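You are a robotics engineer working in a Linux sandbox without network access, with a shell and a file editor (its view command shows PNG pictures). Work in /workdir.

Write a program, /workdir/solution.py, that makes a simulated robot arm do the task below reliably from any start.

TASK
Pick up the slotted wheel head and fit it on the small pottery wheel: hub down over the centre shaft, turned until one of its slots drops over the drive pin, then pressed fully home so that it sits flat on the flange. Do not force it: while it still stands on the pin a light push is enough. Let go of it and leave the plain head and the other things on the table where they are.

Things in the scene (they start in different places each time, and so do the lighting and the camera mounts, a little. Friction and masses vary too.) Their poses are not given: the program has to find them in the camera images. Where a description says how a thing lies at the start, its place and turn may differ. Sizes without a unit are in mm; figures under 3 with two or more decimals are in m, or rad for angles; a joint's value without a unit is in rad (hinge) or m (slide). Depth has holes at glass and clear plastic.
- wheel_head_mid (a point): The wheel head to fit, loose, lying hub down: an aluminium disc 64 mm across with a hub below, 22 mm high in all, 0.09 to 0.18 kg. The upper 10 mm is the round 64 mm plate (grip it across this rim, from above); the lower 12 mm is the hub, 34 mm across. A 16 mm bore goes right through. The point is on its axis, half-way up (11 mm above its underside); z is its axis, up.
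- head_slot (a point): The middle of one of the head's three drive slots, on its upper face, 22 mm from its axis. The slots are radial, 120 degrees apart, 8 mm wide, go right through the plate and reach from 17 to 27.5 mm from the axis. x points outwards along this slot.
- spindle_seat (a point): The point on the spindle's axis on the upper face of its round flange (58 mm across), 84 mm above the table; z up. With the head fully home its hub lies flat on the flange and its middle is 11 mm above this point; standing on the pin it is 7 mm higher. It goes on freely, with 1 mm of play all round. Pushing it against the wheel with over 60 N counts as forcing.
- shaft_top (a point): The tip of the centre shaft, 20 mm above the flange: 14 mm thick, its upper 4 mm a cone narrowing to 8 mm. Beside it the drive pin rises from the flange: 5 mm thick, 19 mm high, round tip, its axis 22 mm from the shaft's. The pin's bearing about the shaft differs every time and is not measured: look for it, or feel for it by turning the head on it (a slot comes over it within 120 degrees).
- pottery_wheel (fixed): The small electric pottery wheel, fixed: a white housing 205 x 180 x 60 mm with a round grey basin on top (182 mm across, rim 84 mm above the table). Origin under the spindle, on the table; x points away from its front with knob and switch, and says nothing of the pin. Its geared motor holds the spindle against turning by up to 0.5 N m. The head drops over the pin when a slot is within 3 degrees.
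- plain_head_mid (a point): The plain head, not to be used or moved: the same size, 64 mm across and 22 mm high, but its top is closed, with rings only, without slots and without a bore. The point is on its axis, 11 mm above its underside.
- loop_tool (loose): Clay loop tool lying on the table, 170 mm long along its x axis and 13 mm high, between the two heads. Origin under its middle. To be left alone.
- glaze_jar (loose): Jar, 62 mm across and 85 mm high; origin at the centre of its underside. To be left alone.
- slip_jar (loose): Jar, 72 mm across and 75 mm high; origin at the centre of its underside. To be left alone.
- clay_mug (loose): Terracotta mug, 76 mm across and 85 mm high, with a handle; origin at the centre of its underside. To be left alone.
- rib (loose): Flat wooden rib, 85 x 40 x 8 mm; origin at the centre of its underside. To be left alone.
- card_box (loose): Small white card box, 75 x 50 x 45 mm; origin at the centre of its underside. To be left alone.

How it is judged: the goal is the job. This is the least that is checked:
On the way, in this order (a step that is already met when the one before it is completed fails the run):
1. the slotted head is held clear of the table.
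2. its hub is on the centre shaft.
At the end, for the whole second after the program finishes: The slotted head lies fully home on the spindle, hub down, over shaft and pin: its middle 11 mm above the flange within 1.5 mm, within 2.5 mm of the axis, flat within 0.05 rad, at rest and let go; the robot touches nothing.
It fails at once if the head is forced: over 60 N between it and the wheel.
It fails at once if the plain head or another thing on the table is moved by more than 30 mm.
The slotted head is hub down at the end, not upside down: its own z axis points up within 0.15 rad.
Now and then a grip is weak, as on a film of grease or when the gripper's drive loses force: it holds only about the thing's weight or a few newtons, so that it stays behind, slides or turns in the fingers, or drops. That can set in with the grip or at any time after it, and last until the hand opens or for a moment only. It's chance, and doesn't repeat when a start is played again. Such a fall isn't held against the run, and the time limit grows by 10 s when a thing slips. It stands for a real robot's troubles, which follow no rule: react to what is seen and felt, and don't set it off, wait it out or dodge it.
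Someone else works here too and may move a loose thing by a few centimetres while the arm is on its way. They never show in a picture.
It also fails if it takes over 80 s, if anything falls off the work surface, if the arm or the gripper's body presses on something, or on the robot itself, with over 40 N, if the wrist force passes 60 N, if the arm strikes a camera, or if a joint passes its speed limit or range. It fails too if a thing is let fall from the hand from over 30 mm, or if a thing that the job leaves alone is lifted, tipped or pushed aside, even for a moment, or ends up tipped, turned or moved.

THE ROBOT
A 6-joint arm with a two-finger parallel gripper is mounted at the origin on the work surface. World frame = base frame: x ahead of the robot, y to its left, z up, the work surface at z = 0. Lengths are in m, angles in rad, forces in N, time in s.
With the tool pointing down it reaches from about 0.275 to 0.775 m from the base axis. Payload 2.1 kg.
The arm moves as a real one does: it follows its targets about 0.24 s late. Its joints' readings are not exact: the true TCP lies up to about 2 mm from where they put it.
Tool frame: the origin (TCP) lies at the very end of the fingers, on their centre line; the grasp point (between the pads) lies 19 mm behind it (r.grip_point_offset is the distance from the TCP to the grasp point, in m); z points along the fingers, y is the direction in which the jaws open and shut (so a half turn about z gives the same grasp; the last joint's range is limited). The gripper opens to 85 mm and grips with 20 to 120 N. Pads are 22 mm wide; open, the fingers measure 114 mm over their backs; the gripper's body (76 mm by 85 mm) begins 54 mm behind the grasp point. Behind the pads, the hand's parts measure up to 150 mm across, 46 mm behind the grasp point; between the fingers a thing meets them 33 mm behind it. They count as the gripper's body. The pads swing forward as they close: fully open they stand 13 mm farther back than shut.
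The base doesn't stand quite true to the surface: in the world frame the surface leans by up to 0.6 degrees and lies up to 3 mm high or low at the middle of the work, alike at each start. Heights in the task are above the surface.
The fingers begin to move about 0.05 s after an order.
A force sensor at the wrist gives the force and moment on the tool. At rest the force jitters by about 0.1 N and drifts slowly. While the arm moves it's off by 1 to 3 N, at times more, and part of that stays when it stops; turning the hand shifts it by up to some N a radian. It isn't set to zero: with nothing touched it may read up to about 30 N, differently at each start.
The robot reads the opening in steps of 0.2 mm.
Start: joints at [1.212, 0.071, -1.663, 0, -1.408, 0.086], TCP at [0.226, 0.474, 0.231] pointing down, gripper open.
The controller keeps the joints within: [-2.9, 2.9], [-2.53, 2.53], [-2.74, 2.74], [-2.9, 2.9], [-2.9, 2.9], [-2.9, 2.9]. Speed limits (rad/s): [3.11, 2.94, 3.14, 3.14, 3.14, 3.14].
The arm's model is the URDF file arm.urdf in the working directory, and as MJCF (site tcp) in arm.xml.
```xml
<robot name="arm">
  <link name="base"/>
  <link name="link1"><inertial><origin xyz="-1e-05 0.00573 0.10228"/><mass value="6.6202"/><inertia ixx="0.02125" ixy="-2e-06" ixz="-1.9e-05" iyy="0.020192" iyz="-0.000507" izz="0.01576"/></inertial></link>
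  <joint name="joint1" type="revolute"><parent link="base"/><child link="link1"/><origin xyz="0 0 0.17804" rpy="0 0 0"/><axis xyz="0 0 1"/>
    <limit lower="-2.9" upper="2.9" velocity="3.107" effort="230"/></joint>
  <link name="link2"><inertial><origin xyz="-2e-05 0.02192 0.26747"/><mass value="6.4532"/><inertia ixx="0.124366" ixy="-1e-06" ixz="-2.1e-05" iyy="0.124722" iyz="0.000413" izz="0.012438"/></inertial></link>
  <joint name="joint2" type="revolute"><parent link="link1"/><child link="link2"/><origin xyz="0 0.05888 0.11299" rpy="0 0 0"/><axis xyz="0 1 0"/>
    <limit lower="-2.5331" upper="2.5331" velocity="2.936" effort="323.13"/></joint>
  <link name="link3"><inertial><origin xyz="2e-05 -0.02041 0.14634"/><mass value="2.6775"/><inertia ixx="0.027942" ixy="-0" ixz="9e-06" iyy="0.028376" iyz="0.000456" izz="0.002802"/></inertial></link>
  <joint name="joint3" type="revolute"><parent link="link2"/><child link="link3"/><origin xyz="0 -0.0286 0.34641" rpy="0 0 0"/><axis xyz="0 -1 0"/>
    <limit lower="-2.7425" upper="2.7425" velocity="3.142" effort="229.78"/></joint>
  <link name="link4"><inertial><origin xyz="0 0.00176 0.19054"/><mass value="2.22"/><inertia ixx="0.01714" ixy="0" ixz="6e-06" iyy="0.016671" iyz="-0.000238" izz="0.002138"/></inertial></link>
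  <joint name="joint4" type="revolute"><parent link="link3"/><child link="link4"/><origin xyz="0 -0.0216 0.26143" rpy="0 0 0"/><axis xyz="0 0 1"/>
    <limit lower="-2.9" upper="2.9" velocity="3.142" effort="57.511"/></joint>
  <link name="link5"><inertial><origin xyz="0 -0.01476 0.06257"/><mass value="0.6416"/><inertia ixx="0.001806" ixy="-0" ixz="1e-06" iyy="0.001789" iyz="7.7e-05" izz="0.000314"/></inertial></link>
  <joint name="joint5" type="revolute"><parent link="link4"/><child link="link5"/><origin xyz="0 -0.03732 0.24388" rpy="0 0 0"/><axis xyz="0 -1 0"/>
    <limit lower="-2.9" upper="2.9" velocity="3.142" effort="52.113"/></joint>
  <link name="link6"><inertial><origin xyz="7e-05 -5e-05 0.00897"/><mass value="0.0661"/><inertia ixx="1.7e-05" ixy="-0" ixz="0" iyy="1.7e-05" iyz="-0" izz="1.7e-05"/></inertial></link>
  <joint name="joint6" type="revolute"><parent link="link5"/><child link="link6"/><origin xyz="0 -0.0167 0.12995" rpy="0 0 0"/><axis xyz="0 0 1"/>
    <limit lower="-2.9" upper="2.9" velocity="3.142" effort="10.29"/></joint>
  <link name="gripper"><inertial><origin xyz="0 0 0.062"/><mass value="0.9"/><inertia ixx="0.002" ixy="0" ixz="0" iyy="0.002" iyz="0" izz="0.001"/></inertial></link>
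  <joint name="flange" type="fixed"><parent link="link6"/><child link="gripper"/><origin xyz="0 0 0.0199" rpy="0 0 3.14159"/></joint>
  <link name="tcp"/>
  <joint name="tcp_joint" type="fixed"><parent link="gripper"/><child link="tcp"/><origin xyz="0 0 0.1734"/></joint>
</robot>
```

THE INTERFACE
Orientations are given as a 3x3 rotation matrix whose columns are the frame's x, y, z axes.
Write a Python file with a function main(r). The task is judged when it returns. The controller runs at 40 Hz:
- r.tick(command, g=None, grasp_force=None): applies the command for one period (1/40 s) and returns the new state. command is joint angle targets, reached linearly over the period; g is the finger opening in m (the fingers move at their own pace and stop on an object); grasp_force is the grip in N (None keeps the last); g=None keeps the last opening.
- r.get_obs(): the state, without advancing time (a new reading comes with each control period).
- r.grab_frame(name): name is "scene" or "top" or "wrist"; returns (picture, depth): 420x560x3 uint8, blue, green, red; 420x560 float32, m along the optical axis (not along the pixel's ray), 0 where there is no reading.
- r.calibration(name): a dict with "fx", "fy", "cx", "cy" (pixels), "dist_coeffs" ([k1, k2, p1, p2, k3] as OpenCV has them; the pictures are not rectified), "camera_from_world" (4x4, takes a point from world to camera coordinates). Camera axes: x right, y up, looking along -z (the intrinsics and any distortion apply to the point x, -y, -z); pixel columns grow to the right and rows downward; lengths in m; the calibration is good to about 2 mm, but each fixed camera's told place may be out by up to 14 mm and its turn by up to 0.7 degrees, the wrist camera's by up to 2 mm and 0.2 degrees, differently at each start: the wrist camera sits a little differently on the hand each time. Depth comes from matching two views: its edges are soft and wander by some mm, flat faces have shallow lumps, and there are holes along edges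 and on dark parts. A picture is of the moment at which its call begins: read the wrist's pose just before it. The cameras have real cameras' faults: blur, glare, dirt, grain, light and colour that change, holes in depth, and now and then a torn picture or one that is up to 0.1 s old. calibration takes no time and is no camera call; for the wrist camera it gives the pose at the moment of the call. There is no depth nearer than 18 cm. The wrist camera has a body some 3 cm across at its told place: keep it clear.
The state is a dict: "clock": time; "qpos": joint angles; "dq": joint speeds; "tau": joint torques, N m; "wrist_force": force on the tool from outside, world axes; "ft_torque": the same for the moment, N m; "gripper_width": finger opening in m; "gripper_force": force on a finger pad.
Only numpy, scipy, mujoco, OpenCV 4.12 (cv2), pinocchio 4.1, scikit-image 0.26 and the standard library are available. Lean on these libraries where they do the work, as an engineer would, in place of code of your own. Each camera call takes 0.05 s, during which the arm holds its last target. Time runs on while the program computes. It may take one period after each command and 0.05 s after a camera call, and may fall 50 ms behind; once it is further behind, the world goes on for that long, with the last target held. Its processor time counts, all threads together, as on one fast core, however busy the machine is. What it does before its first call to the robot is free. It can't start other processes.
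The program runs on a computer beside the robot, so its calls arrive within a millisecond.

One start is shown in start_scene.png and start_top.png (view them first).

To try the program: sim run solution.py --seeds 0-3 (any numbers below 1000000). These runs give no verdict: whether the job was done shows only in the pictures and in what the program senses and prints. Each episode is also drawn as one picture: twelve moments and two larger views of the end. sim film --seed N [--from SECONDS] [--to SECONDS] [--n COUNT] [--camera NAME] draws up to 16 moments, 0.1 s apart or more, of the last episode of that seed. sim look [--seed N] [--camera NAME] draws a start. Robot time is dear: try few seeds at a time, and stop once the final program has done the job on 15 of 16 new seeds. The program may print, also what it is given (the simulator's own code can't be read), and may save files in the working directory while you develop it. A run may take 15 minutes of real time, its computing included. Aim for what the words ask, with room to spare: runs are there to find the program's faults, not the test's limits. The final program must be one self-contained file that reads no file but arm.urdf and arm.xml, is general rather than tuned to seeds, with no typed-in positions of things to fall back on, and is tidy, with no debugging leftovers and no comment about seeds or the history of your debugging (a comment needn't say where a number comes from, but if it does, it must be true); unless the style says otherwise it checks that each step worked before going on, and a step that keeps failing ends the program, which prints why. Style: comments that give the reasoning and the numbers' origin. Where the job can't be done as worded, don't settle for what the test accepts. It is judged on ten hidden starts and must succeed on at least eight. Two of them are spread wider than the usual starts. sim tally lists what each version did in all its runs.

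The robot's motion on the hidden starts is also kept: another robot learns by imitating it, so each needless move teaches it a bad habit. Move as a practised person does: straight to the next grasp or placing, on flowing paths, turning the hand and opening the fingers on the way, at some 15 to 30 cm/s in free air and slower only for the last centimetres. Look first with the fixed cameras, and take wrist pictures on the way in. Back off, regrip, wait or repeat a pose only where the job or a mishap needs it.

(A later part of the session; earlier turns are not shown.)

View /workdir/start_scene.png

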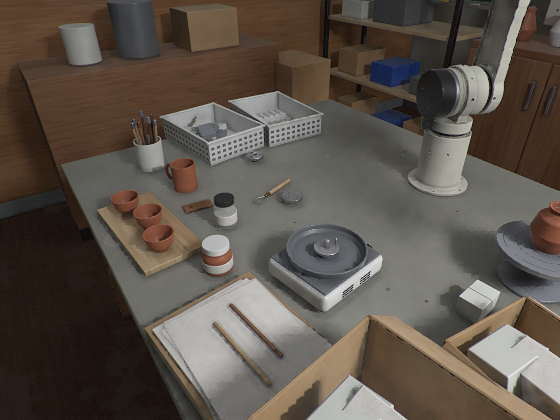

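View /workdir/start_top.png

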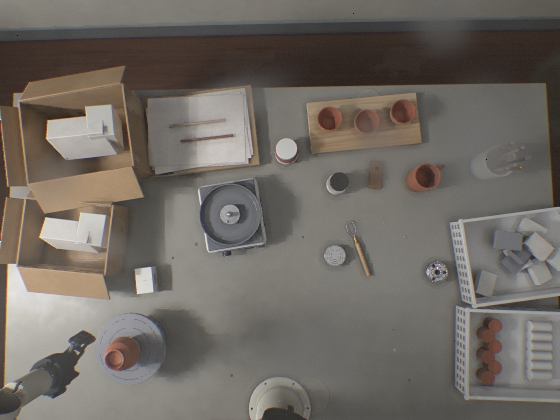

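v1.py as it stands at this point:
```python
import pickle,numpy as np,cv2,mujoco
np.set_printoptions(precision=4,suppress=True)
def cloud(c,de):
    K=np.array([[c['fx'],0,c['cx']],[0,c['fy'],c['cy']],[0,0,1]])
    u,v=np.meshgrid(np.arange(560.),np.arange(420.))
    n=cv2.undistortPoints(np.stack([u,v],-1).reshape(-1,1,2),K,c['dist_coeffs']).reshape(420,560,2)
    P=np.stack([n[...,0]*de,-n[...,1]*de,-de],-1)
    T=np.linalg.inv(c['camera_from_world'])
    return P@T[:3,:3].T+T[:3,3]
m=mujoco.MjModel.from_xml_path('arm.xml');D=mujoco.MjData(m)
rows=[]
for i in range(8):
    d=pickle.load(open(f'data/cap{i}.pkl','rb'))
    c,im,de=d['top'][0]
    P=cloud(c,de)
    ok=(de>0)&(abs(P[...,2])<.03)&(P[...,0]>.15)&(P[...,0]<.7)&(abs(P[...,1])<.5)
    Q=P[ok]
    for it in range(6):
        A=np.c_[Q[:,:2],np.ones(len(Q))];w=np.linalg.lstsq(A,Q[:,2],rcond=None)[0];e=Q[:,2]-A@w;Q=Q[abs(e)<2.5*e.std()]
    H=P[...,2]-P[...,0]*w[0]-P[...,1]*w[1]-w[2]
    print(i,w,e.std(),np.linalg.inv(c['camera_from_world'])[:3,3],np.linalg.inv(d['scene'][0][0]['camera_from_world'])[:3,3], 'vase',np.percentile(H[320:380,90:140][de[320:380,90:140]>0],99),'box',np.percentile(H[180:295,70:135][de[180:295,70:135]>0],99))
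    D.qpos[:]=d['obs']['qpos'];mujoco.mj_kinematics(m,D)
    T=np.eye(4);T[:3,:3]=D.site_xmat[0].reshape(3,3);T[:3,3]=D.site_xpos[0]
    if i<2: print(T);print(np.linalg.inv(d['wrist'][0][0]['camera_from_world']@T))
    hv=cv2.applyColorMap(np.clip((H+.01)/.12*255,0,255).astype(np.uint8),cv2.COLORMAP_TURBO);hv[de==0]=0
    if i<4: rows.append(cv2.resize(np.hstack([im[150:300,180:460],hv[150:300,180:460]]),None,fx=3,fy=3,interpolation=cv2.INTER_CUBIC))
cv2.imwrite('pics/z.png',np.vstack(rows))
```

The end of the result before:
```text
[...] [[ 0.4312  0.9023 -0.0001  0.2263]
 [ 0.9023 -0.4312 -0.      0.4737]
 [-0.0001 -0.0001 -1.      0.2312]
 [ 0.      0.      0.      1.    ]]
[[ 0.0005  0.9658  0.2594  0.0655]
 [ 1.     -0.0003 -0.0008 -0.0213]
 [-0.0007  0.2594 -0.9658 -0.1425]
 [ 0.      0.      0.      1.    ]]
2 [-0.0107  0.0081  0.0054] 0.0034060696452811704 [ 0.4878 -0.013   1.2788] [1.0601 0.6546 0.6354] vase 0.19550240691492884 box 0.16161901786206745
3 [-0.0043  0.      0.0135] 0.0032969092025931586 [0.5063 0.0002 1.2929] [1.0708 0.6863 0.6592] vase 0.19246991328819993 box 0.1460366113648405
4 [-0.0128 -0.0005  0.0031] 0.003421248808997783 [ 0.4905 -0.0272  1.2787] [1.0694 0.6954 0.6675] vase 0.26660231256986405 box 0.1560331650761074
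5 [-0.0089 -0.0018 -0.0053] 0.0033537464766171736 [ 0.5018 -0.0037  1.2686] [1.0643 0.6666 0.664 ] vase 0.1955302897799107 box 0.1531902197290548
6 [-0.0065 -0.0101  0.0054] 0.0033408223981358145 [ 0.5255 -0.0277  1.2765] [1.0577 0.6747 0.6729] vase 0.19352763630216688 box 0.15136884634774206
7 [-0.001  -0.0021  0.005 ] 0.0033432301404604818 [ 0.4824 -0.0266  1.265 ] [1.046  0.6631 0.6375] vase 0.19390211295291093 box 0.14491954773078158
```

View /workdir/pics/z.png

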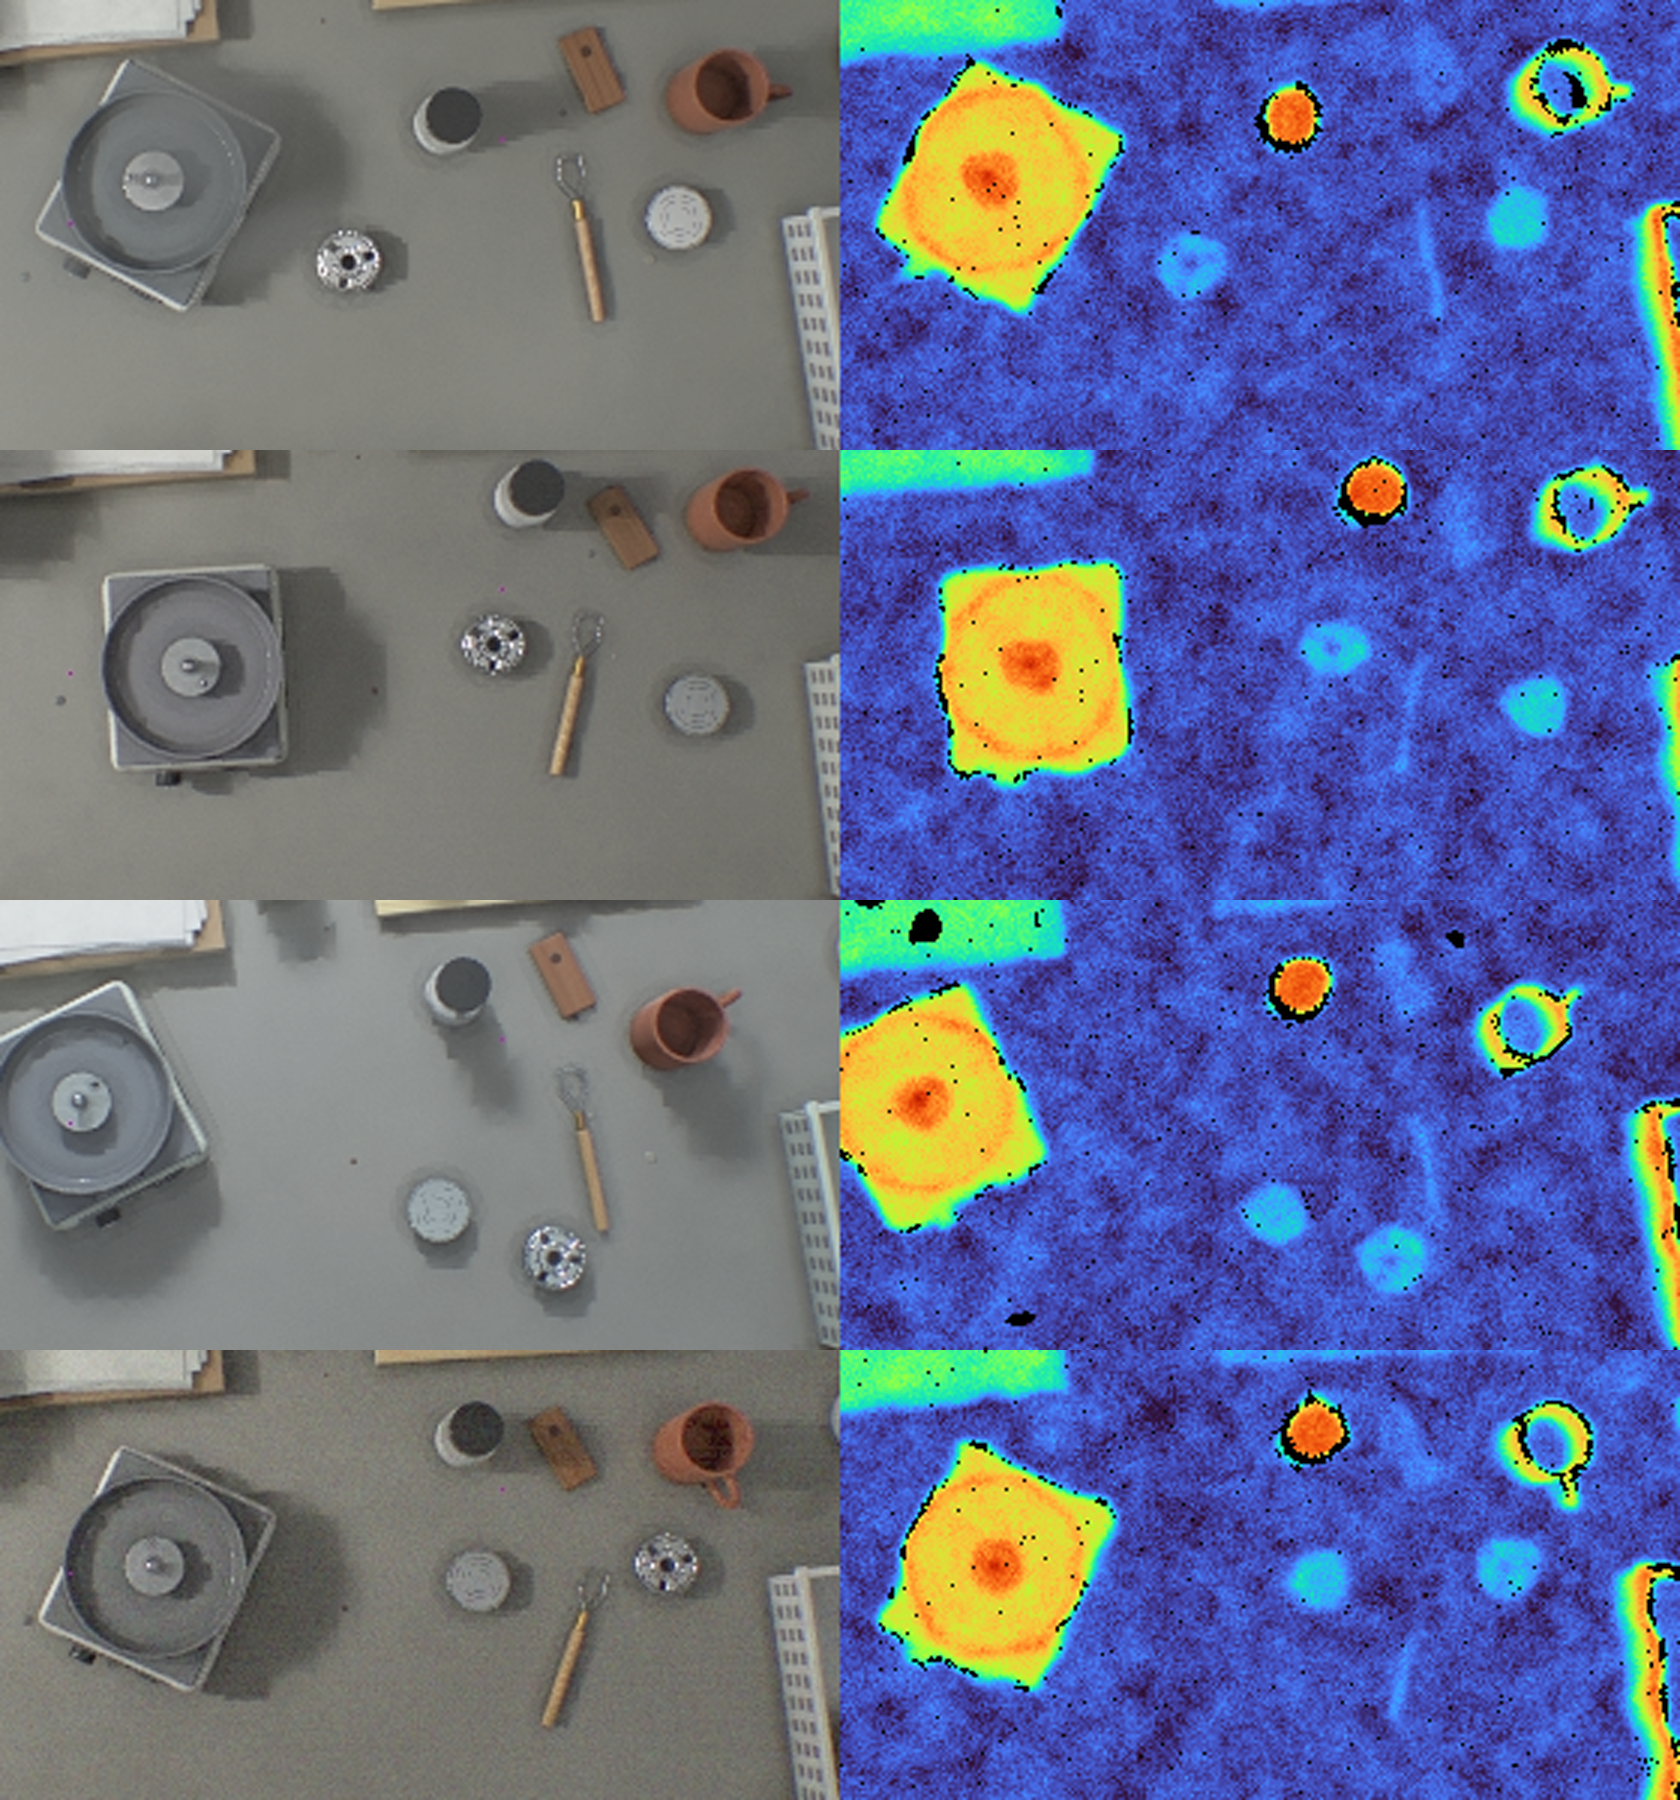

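```bash
cd /workdir; cat > lib0.py <<'E'
import numpy as np,cv2,mujoco
from scipy import ndimage as ndi
np.set_printoptions(precision=4,suppress=True,linewidth=160)
class View:
    def __init__(s,c,im,de):
        s.c,s.im,s.de=c,im,de
        s.K=np.array([[c['fx'],0,c['cx']],[0,c['fy'],c['cy']],[0,0,1]]);s.d=np.array(c['dist_coeffs'],float)
        s.T=np.diag([1,-1,-1,1.])@c['camera_from_world']; s.Ti=np.linalg.inv(s.T); s.eye=s.Ti[:3,3]
    def proj(s,P):
        Q=P@s.T[:3,:3].T+s.T[:3,3];x=Q[...,0]/Q[...,2];y=Q[...,1]/Q[...,2];k1,k2,p1,p2,k3=s.d
        r2=x*x+y*y;f=1+r2*(k1+r2*(k2+r2*k3))
        return np.stack([s.K[0,0]*(x*f+2*p1*x*y+p2*(r2+2*x*x))+s.K[0,2],s.K[1,1]*(y*f+p1*(r2+2*y*y)+2*p2*x*y)+s.K[1,2]],-1)
    def cloud(s):
        u,v=np.meshgrid(np.arange(560.),np.arange(420.))
        n=cv2.undistortPoints(np.stack([u,v],-1).reshape(-1,1,2),s.K,s.d).reshape(420,560,2)
        P=np.concatenate([n,np.ones((420,560,1))],-1)*s.de[...,None]
        return P@s.Ti[:3,:3].T+s.eye
    def ortho(s,c,half,res,img=None):
        a=np.arange(-round(half/res),round(half/res)+1)*res
        X,Y=np.meshgrid(a,a,indexing='ij')
        uv=s.proj(np.stack([X+c[0],Y+c[1],X*0+c[2]],-1)).astype(np.float32)
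        return cv2.remap(s.im if img is None else img,uv[...,0],uv[...,1],cv2.INTER_CUBIC)
def survey(v):
    P=v.cloud();de=v.de
    ok=(de>0)&(abs(P[...,2])<.04)&(P[...,0]>.15)&(P[...,0]<.7)&(abs(P[...,1])<.5)
    Q=P[ok][::5]
    for it in range(8):
        A=np.c_[Q[:,:2],np.ones(len(Q))];w=np.linalg.lstsq(A,Q[:,2],rcond=None)[0];e=Q[:,2]-A@w;Q=Q[abs(e)<2.5*e.std()]
    H=P[...,2]-P[...,0]*w[0]-P[...,1]*w[1]-w[2]
    res=.004;x0,y0=0,-.8;nx,ny=225,400
    i=((P[...,0]-x0)/res+.5).astype(int);j=((P[...,1]-y0)/res+.5).astype(int)
    ok=(de>0)&(i>=0)&(i<nx)&(j>=0)&(j<ny)&(H>-.05)
    n=np.bincount(i[ok]*ny+j[ok],minlength=nx*ny).reshape(nx,ny);s=np.bincount(i[ok]*ny+j[ok],H[ok],minlength=nx*ny).reshape(nx,ny)
    M=s/np.maximum(n,1);idx=ndi.distance_transform_edt(n==0,return_distances=False,return_indices=True);M=M[tuple(idx)].astype(np.float32)
    a=np.arange(-45,46)*res;R=np.hypot(*np.meshgrid(a,a))
    def mean(img,r0,r1):
        k=((R>=r0)&(R<r1)).astype(np.float32);return cv2.filter2D(img.astype(np.float32),-1,k/k.sum())
    near=lambda h,t:np.exp(-.5*((M-h)/t)**2)
    ws=mean(near(.073,.008),.035,.075)+mean(near(.087,.008),0,.026)+mean(near(.079,.008),.08,.09)+mean(near(0,.015),.14,.17)
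    k=np.unravel_index(ws.argmax(),ws.shape);wheel=np.array([x0+k[0]*res,y0+k[1]*res])
    prof=[round(float(mean(M,r,r+.006)[k])*1000) for r in np.arange(0,.12,.006)]
    hs=mean(near(.02,.007),.008,.028)+mean(near(0,.007),.04,.052)
    out=[]
    g=cv2.cvtColor(v.im,cv2.COLOR_BGR2GRAY).astype(np.float32)
    for _ in range(4):
        k=np.unravel_index(hs.argmax(),hs.shape);p=np.array([x0+k[0]*res,y0+k[1]*res]);sc=hs[k]
        hs[max(k[0]-12,0):k[0]+13,max(k[1]-12,0):k[1]+13]=0
        o=v.ortho([*p,.022+w@[*p,1]],.03,.002,g);rr=np.hypot(*np.mgrid[-15:16,-15:16])*.002
        out.append((p,float(sc),float(o[rr<.024].std()/o[rr<.024].mean())))
    return wheel,ws.max(),out,w,M,prof
E
cat > v2.py <<'E'
from lib0 import *
import pickle
for i in range(8):
    d=pickle.load(open(f'data/cap{i}.pkl','rb'))
    wheel,s,out,w,M,prof=survey(View(*d['top'][0]))
    a,b=d['top'][0][2],d['top'][1][2];ok=(a>0)&(b>0)&(a<1.35)
    print(i,wheel,round(s,2),[(p,round(s,2),round(c,2)) for p,s,c in out],'\n   ',prof,np.median(abs(a-b)[ok])*1.48/1.41)
cv2.imwrite('pics/M.png',cv2.resize(cv2.applyColorMap(np.clip((M[::-1,::-1]+.01)/.25*255,0,255).astype(np.uint8),cv2.COLORMAP_TURBO),None,fx=3,fy=3))
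E
python3 v2.py
```

View /workdir/pics/M.png

```text
0 [0.596 0.116] 2.84 [(array([ 0.552, -0.412]), 1.78, 0.05), (array([ 0.512, -0.076]), 1.63, 0.34), (array([ 0.824, -0.412]), 1.38, 0.05), (array([ 0.808, -0.132]), 1.37, 0.03)] 
    [91, 84, 82, 80, 74, 67, 64, 64, 65, 65, 66, 66, 68, 70, 70, 62, 48, 34, 26, 17] 0.003178864
1 [0.532 0.1  ] 2.93 [(array([ 0.5 , -0.42]), 1.79, 0.06), (array([ 0.556, -0.212]), 1.74, 0.37), (array([ 0.824, -0.428]), 1.38, 0.05), (array([0.184, 0.624]), 1.31, 0.57)] 
    [92, 86, 83, 82, 76, 69, 65, 65, 65, 65, 65, 64, 66, 70, 69, 63, 49, 40, 28, 21] 0.003312813
2 [0.56  0.212] 2.67 [(array([ 0.44, -0.14]), 1.81, 0.05), (array([ 0.392, -0.26 ]), 1.7, 0.3), (array([ 0.812, -0.396]), 1.32, 0.1), (array([0.044, 0.76 ]), 1.28, 0.26)] 
    [93, 87, 82, 80, 73, 65, 63, 63, 63, 64, 65, 65, 67, 70, 68, 60, 48, 36, 28, 19] 0.0032628868
3 [0.56 0.12] 2.96 [(array([ 0.552, -0.212]), 1.81, 0.06), (array([ 0.568, -0.412]), 1.78, 0.32), (array([0.068, 0.732]), 1.52, 0.25), (array([ 0.828, -0.412]), 1.41, 0.04)] 
    [92, 86, 83, 81, 74, 68, 65, 64, 65, 65, 65, 65, 66, 71, 70, 60, 46, 36, 26, 18] 0.0032508122
4 [0.608 0.144] 2.55 [(array([ 0.432, -0.228]), 1.76, 0.32), (array([ 0.532, -0.316]), 1.76, 0.05), (array([ 0.784, -0.132]), 1.48, 0.08), (array([ 0.812, -0.416]), 1.4, 0.06)] 
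    [96, 89, 84, 80, 74, 68, 65, 64, 64, 64, 64, 64, 65, 68, 70, 61, 48, 37, 27, 19] 0.0032815936
5 [0.6  0.18] 2.89 [(array([ 0.428, -0.116]), 1.77, 0.31), (array([ 0.532, -0.392]), 1.77, 0.06), (array([ 0.82 , -0.416]), 1.35, 0.14), (array([ 0.804, -0.132]), 1.23, 0.04)] 
    [91, 88, 86, 84, 77, 69, 67, 66, 66, 65, 65, 65, 67, 70, 71, 62, 49, 39, 27, 20] 0.0032474338
6 [0.568 0.12 ] 2.87 [(array([ 0.504, -0.144]), 1.75, 0.06), (array([ 0.544, -0.32 ]), 1.73, 0.33), (array([ 0.796, -0.136]), 1.43, 0.05), (array([ 0.82 , -0.428]), 1.36, 0.11)] 
    [93, 87, 85, 80, 74, 69, 66, 66, 65, 65, 65, 65, 66, 69, 71, 65, 50, 40, 28, 20] 0.0033046794
7 [0.58  0.188] 2.8 [(array([ 0.532, -0.336]), 1.78, 0.34), (array([ 0.504, -0.192]), 1.72, 0.05), (array([ 0.8  , -0.132]), 1.39, 0.14), (array([ 0.828, -0.416]), 1.33, 0.06)] 
    [95, 91, 86, 84, 78, 70, 65, 64, 65, 65, 65, 65, 67, 70, 69, 61, 47, 37, 26, 20] 0.003214087
```

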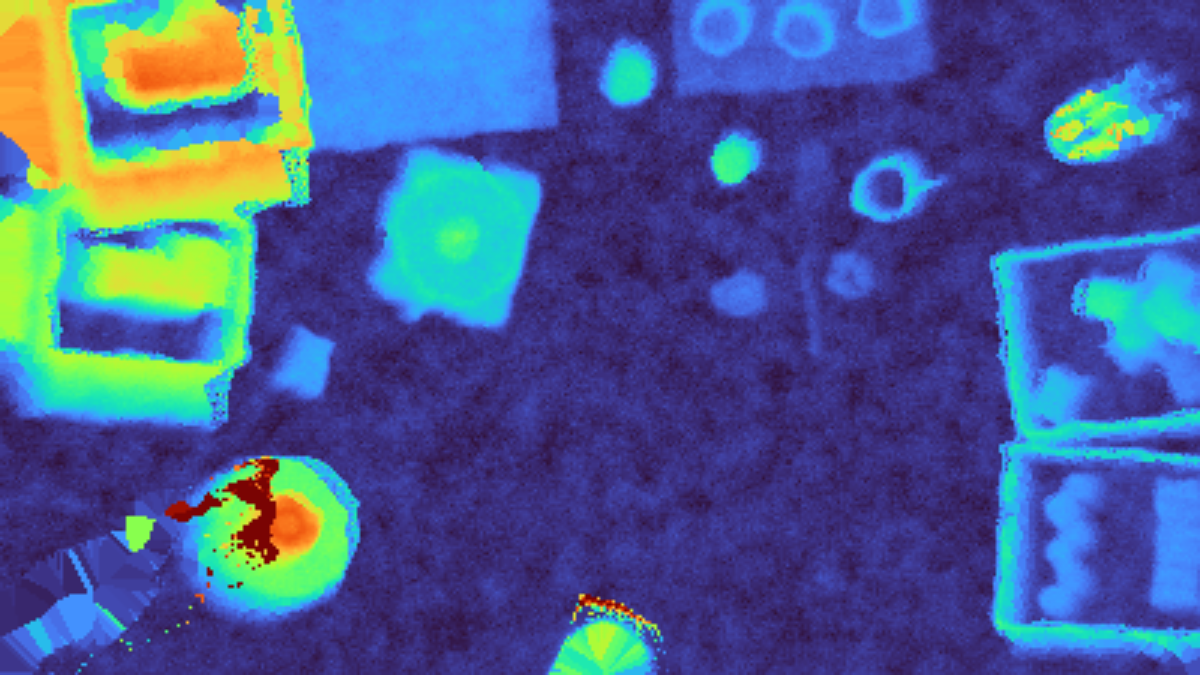

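```bash
cd /workdir; (cat lib0.py; cat <<'E'
import pickle,os,time
from scipy.interpolate import CubicSpline
from scipy.spatial.transform import Rotation as Ro
m=mujoco.MjModel.from_xml_path('arm.xml');D=mujoco.MjData(m)
def fk(q):
    D.qpos[:]=q;mujoco.mj_kinematics(m,D);return D.site_xpos[0].copy(),D.site_xmat[0].reshape(3,3).copy()
def down(a): return np.array([[np.cos(a),np.sin(a),0],[np.sin(a),-np.cos(a),0],[0,0,-1]])
def ik(q,p,R):
    q=q.copy();J=np.zeros((6,6))
    for _ in range(4):
        pp,RR=fk(q);mujoco.mj_comPos(m,D);mujoco.mj_jacSite(m,D,J[:3],J[3:],0)
        q+=np.linalg.solve(J,np.r_[p-pp,Ro.from_matrix(R@RR.T).as_rotvec()])
    return q
def main(r):
    o=r.get_obs();q=o['qpos'].copy();p0,R0=fk(q);y0=np.arctan2(R0[1,0],R0[0,0])
    wheel,s,out,w,M,prof=survey(View(r.calibration('top'),*r.grab_frame('top')))
    head=max(out[:2],key=lambda t:t[2])[0]
    log=[];fr=[]
    def run(W,ts,q,every=6):
        sp=CubicSpline(ts,W,bc_type='clamped');t0=r.tick(q)['clock'];o=r.get_obs();k=0
        while o['clock']-t0<ts[-1]+.6:
            x=sp(min(o['clock']-t0+.025,ts[-1]));q=ik(q,x[:3],down(x[3]));o=r.tick(q);log.append((x,q,o));k+=1
            if k%every==0:
                c=r.calibration('wrist');im,de=r.grab_frame('wrist');fr.append((o,c,im,de));o=r.get_obs()
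        return q
    W=[[*p0,y0],[p0[0]+.1,p0[1]-.09,.25,y0],[wheel[0]-.02,wheel[1],.2,y0],[*(head+[0,.04]),.13,y0],[*head,.05,y0]]
    q=run(W,[0,.9,2.2,4,5],q)
    W=[[*head,.05,y0],[*(head+[0,.02]),.12,y0],[wheel[0]-.03,wheel[1]-.07,.14,y0],[*wheel,.135,y0]]
    q=run(W,[0,.7,2,3],q)
    i=0
    while os.path.exists(f'data/fly{i}.pkl'): i+=1
    pickle.dump(dict(log=log,fr=fr,wheel=wheel,head=head),open(f'data/fly{i}.pkl','wb'))
E
) > fly.py; sim run fly.py --seeds 0; sim run fly.py --seeds 3; ls pics
cat > v3.py <<'E'
from lib0 import *
import pickle,sys
d=pickle.load(open(sys.argv[1],'rb'))
ims=[]
for k,(o,c,im,de) in enumerate(d['fr']):
    a=cv2.resize(im,None,fx=.5,fy=.5,interpolation=cv2.INTER_AREA);cv2.putText(a,f"{k} {o['clock']:.2f}",(3,15),0,.5,(0,0,255),1);ims.append(a)
while len(ims)%7: ims.append(ims[0]*0)
cv2.imwrite('pics/fly.png',np.vstack([np.hstack(ims[k:k+7]) for k in range(0,len(ims),7)]))
E
python3 v3.py data/fly0.pkl
```

View /workdir/pics/fly.png

```text
seed 0: stopped at 9.49 s: the program stopped with an error, or used up its computing time (9.49 s, 0.17 s of it while the program computed)
  peaks (forces smoothed over 0.04 s; joint_speed as a share of its limit): {'wrist_N': 0.52, 'joint_speed': 0.2}
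  printed:
    Traceback (most recent call last):
      File "/workdir/fly.py", line 82, in main
        pickle.dump(dict(log=log,fr=fr,wheel=wheel,head=head),open(f'data/fly{i}.pkl','wb'))
        ~~~~~~~~~~~^^^^^^^^^^^^^^^^^^^^^^^^^^^^^^^^^^^^^^^^^^^^^^^^^^^^^^^^^^^^^^^^^^^^^^^^^
    OSError: [Errno 27] File too large
seed 0 drawn, picture: /workdir/pics/film_9_0.png
1 run
seed 3: stopped at 9.42 s: the program stopped with an error, or used up its computing time (9.42 s, 0.12 s of it while the program computed)
  peaks (forces smoothed over 0.04 s; joint_speed as a share of its limit): {'wrist_N': 0.53, 'joint_speed': 0.18}; upsets: ['wheel_head was moved 25 mm at 3.0 s']
  printed:
    Traceback (most recent call last):
      File "/workdir/fly.py", line 82, in main
        pickle.dump(dict(log=log,fr=fr,wheel=wheel,head=head),open(f'data/fly{i}.pkl','wb'))
        ~~~~~~~~~~~^^^^^^^^^^^^^^^^^^^^^^^^^^^^^^^^^^^^^^^^^^^^^^^^^^^^^^^^^^^^^^^^^^^^^^^^^
    OSError: [Errno 27] File too large
seed 3 drawn, picture: /workdir/pics/film_10_3.png
1 run
M.png
d0.png
film_10_3.png
film_9_0.png
tops.png
z.png
Traceback (most recent call last):
  File "/workdir/v3.py", line 3, in <module>
    d=pickle.load(open(sys.argv[1],'rb'))
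_pickle.UnpicklingError: pickle data was truncated
```

```text
The path /workdir/pics/fly.png does not exist. Please provide a valid path.
```

```bash
cd /workdir; ls -la data; df -h . | tail -1; rm data/fly*.pkl
python3 - <<'E'
s=open('fly.py').read()
s=s[:s.index("    i=0\n    while os.path")]+'''    i=0
    while os.path.exists(f'data/fly{i}'): i+=1
    os.mkdir(f'data/fly{i}')
    pickle.dump(dict(log=log,wheel=wheel,head=head),open(f'data/fly{i}/log.pkl','wb'))
    for k,f in enumerate(fr): pickle.dump(f,open(f'data/fly{i}/f{k:03d}.pkl','wb'))
'''
open('fly.py','w').write(s)
E
cat >> lib0.py <<'E'
def load(p):
    import pickle,glob
    d=pickle.load(open(p+'/log.pkl','rb'));d['fr']=[pickle.load(open(f,'rb')) for f in sorted(glob.glob(p+'/f*.pkl'))];return d
E
sed -i "s/^d=pickle.load.*/d=load(sys.argv[1])/" v3.py
sim run fly.py --seeds 3;  python3 v3.py data/fly0
```

View /workdir/pics/fly.png

```text
total 221160
drwxr-xr-x 2 agent agent     4096 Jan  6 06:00 .
drwxr-xr-x 4 agent agent     4096 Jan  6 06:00 ..
-rw-r--r-- 1 agent agent 11528176 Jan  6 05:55 cap0.pkl
-rw-r--r-- 1 agent agent 11528176 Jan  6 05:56 cap1.pkl
-rw-r--r-- 1 agent agent 11528176 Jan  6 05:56 cap2.pkl
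-rw-r--r-- 1 agent agent 11528176 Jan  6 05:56 cap3.pkl
-rw-r--r-- 1 agent agent 11528176 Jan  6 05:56 cap4.pkl
-rw-r--r-- 1 agent agent 11528176 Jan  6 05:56 cap5.pkl
-rw-r--r-- 1 agent agent 11528176 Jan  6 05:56 cap6.pkl
-rw-r--r-- 1 agent agent 11528176 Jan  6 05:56 cap7.pkl
-rw-r--r-- 1 agent agent 67108864 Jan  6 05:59 fly0.pkl
-rw-r--r-- 1 agent agent 67108864 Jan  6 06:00 fly1.pkl
/dev/vda        252G  2.1G   80G   3% /
seed 3: ran (10.87 s, 0.28 s of it while the program computed)
  peaks (forces smoothed over 0.04 s; joint_speed as a share of its limit): {'wrist_N': 0.53, 'joint_speed': 0.18}; upsets: ['wheel_head was moved 25 mm at 3.1 s']
seed 3 drawn, picture: /workdir/pics/film_11_3.png
1 run
```

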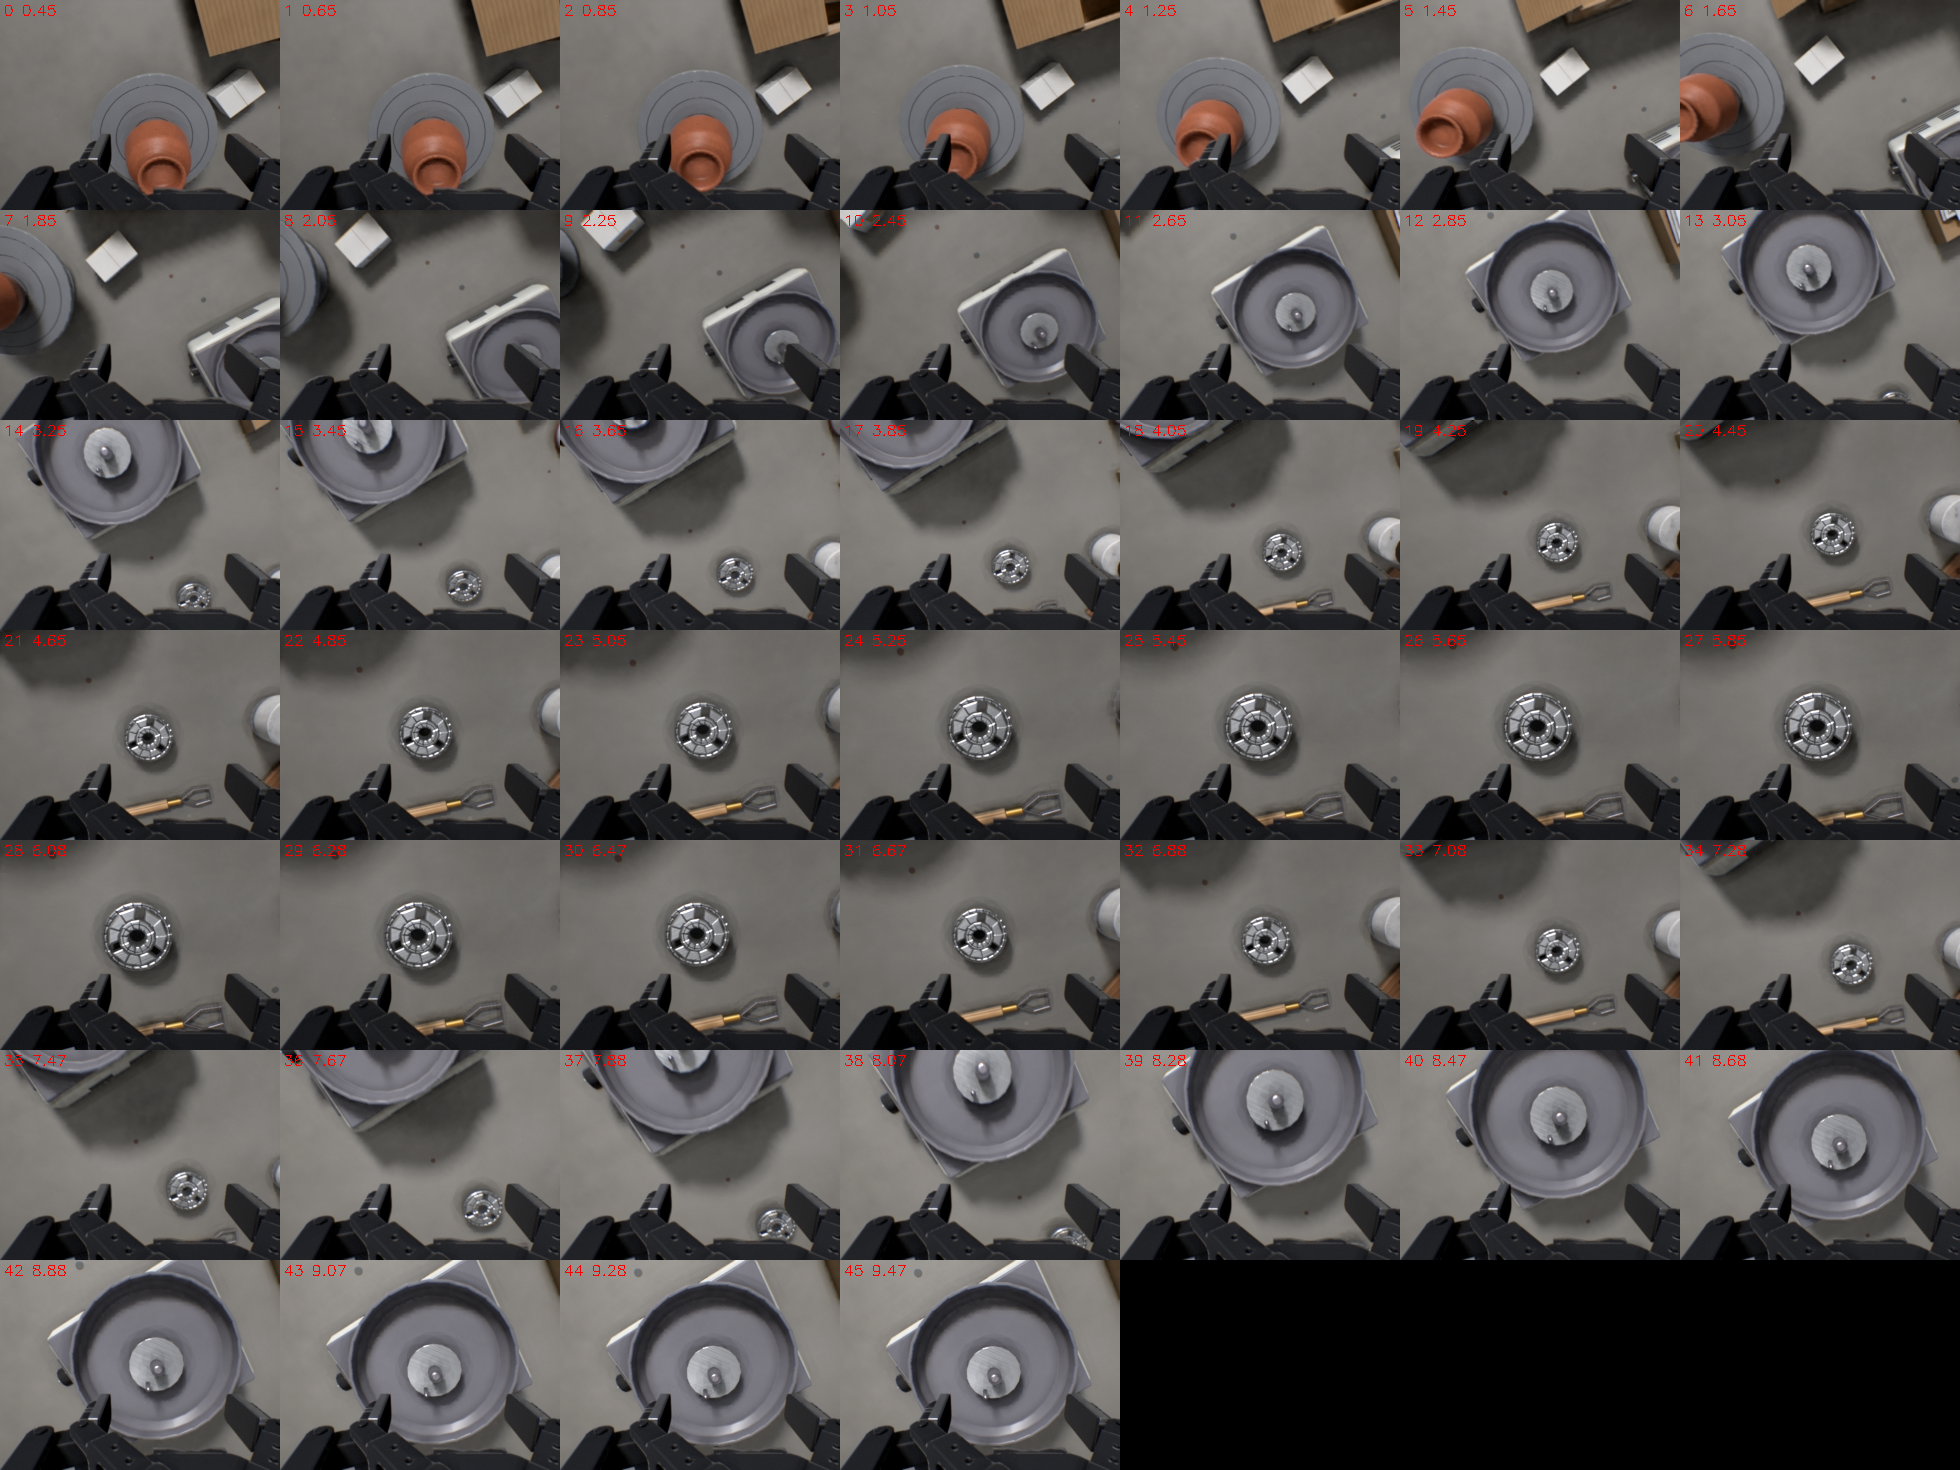

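```bash
cd /workdir; cat > v4.py <<'E'
from lib0 import *
import sys
d=load('data/fly0');print(d['wheel'],d['head'])
def tile(k,c,lo,hi):
    o,cal,im,de=d['fr'][k];v=View(cal,im,de)
    Z=v.cloud()[...,2].astype(np.float32);Z[de==0]=-1
    a=v.ortho(c,.06,.0004);z=v.ortho(c,.06,.0004,Z)
    hv=cv2.applyColorMap(np.clip((z-lo)/(hi-lo)*255,0,255).astype(np.uint8),cv2.COLORMAP_TURBO);hv[z<-.05]=0
    cv2.putText(a,str(k),(3,15),0,.5,(0,0,255),1)
    return np.vstack([a,hv])
A=np.hstack([tile(k,[*d['wheel'],.084],.06,.11) for k in (11,13,14,38,40,45)])
B=np.hstack([tile(k,[*d['head'],.022],-.01,.03) for k in (15,18,20,22,24,27)])
cv2.imwrite('pics/z.png',np.vstack([A,B]))
import mujoco
t=np.array([l[2]['clock'] for l in d['log']]);qc=np.array([l[1] for l in d['log']]);q=np.array([l[2]['qpos'] for l in d['log']]);F=np.array([l[2]['wrist_force'] for l in d['log']]);dq=np.array([l[2]['dq'] for l in d['log']])
for j in range(6):
    e=[np.std(np.interp(t-L,t,qc[:,j])-q[:,j]) for L in np.arange(0,.4,.01)];print(j,np.argmin(e)*.01,min(e),q[-1,j]-qc[-1,j])
for k in range(50,75): print(round(t[k],3),qc[k,0].round(4),q[k,0].round(4),dq[k,0].round(3),F[k])
print(F[::12])
E
python3 v4.py
```

View /workdir/pics/z.png

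```text
[0.532 0.1  ] [ 0.556 -0.212]
0 0.24 0.0022321725991609727 -0.00028072507547566294
1 0.24 0.0016997104034941028 -0.0005904459912630111
2 0.24 0.001873229332438773 -0.0004173301983991795
3 0.07 6.282915360130128e-05 -6.648837657852697e-05
4 0.24 0.0018187518281354536 5.5648155920628994e-05
5 0.24 0.0026767990675851945 -7.105894233472299e-05
1.975 0.5445 0.6763 -0.518 [ 3.0768 -1.0654  0.8785]
2.0 0.5309 0.6633 -0.532 [1.8913 1.0621 1.4889]
2.025 0.5174 0.6498 -0.545 [0.9859 1.0918 1.4047]
2.05 0.504 0.636 -0.558 [0.5245 0.6127 0.1511]
2.125 0.4641 0.5935 -0.553 [ 2.499  -0.6642  1.558 ]
2.15 0.451 0.58 -0.523 [ 1.8842 -0.1612  1.1336]
2.175 0.438 0.567 -0.514 [ 1.941   1.1666 -1.1629]
2.2 0.425 0.5541 -0.52 [2.6322 0.851  0.0077]
2.225 0.4122 0.5408 -0.537 [ 3.2431 -0.0121  0.8464]
2.25 0.3995 0.5272 -0.548 [3.8954 0.6143 1.276 ]
2.325 0.3622 0.4858 -0.537 [4.7282 0.0412 0.4849]
2.35 0.35 0.4727 -0.506 [ 3.7579  1.0607 -0.067 ]
2.375 0.338 0.4602 -0.496 [2.2992 0.5287 1.031 ]
2.4 0.326 0.4477 -0.506 [ 2.3965 -0.697   2.8432]
2.425 0.3143 0.435 -0.511 [ 2.5608 -1.461   1.9767]
2.45 0.3027 0.4221 -0.517 [ 1.7295 -0.6954  1.2824]
2.525 0.2688 0.3831 -0.504 [ 1.4553 -0.8295  0.6896]
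2.55 0.2578 0.3708 -0.473 [ 1.4424 -1.0694  0.7123]
2.575 0.2469 0.3591 -0.463 [ 2.261  -0.3284 -1.2289]
2.6 0.2362 0.3476 -0.466 [ 2.8951  0.4739 -1.4961]
2.625 0.2257 0.3358 -0.474 [ 4.6166 -0.0301 -2.2119]
2.65 0.2153 0.3239 -0.48 [ 4.2952  1.216  -2.0572]
2.725 0.185 0.2881 -0.457 [ 4.2874 -0.2202  0.0226]
2.75 0.1752 0.277 -0.429 [ 4.1705 -0.6692  0.3745]
2.775 0.1655 0.2664 -0.417 [ 3.6857 -0.8003  0.4863]
[[ 2.7093  0.0063  0.3842]
 [ 2.5459  1.0905 -0.0062]
 [ 2.915  -0.1216 -1.2945]
 [ 1.9993 -1.8612 -0.277 ]
 [ 3.9103 -1.5934 -0.7333]
 [ 4.7282  0.0412  0.4849]
 [ 4.2874 -0.2202  0.0226]
 [ 0.7627  0.7222 -0.9521]
 [ 2.3312  0.4845 -0.0292]
 [ 3.7285  0.5523  1.341 ]
 [ 3.4732 -0.7427 -0.949 ]
 [ 2.997   0.6403 -0.2865]
 [ 3.4152 -0.7529 -0.0923]
 [ 2.8789  0.0432 -0.1728]
 [ 3.0514 -0.0157  0.1488]
 [ 2.3452  1.247  -0.8354]
 [ 3.92    0.9851  0.8783]
 [ 4.4334  0.2626 -1.8096]
 [ 3.3259 -0.5731 -1.1982]
 [ 2.0688  0.6678  1.3596]
 [ 3.4266  0.0656  0.8683]
 [ 2.5416  0.4156 -0.3993]
 [ 2.9102 -0.2772  0.1136]]
```

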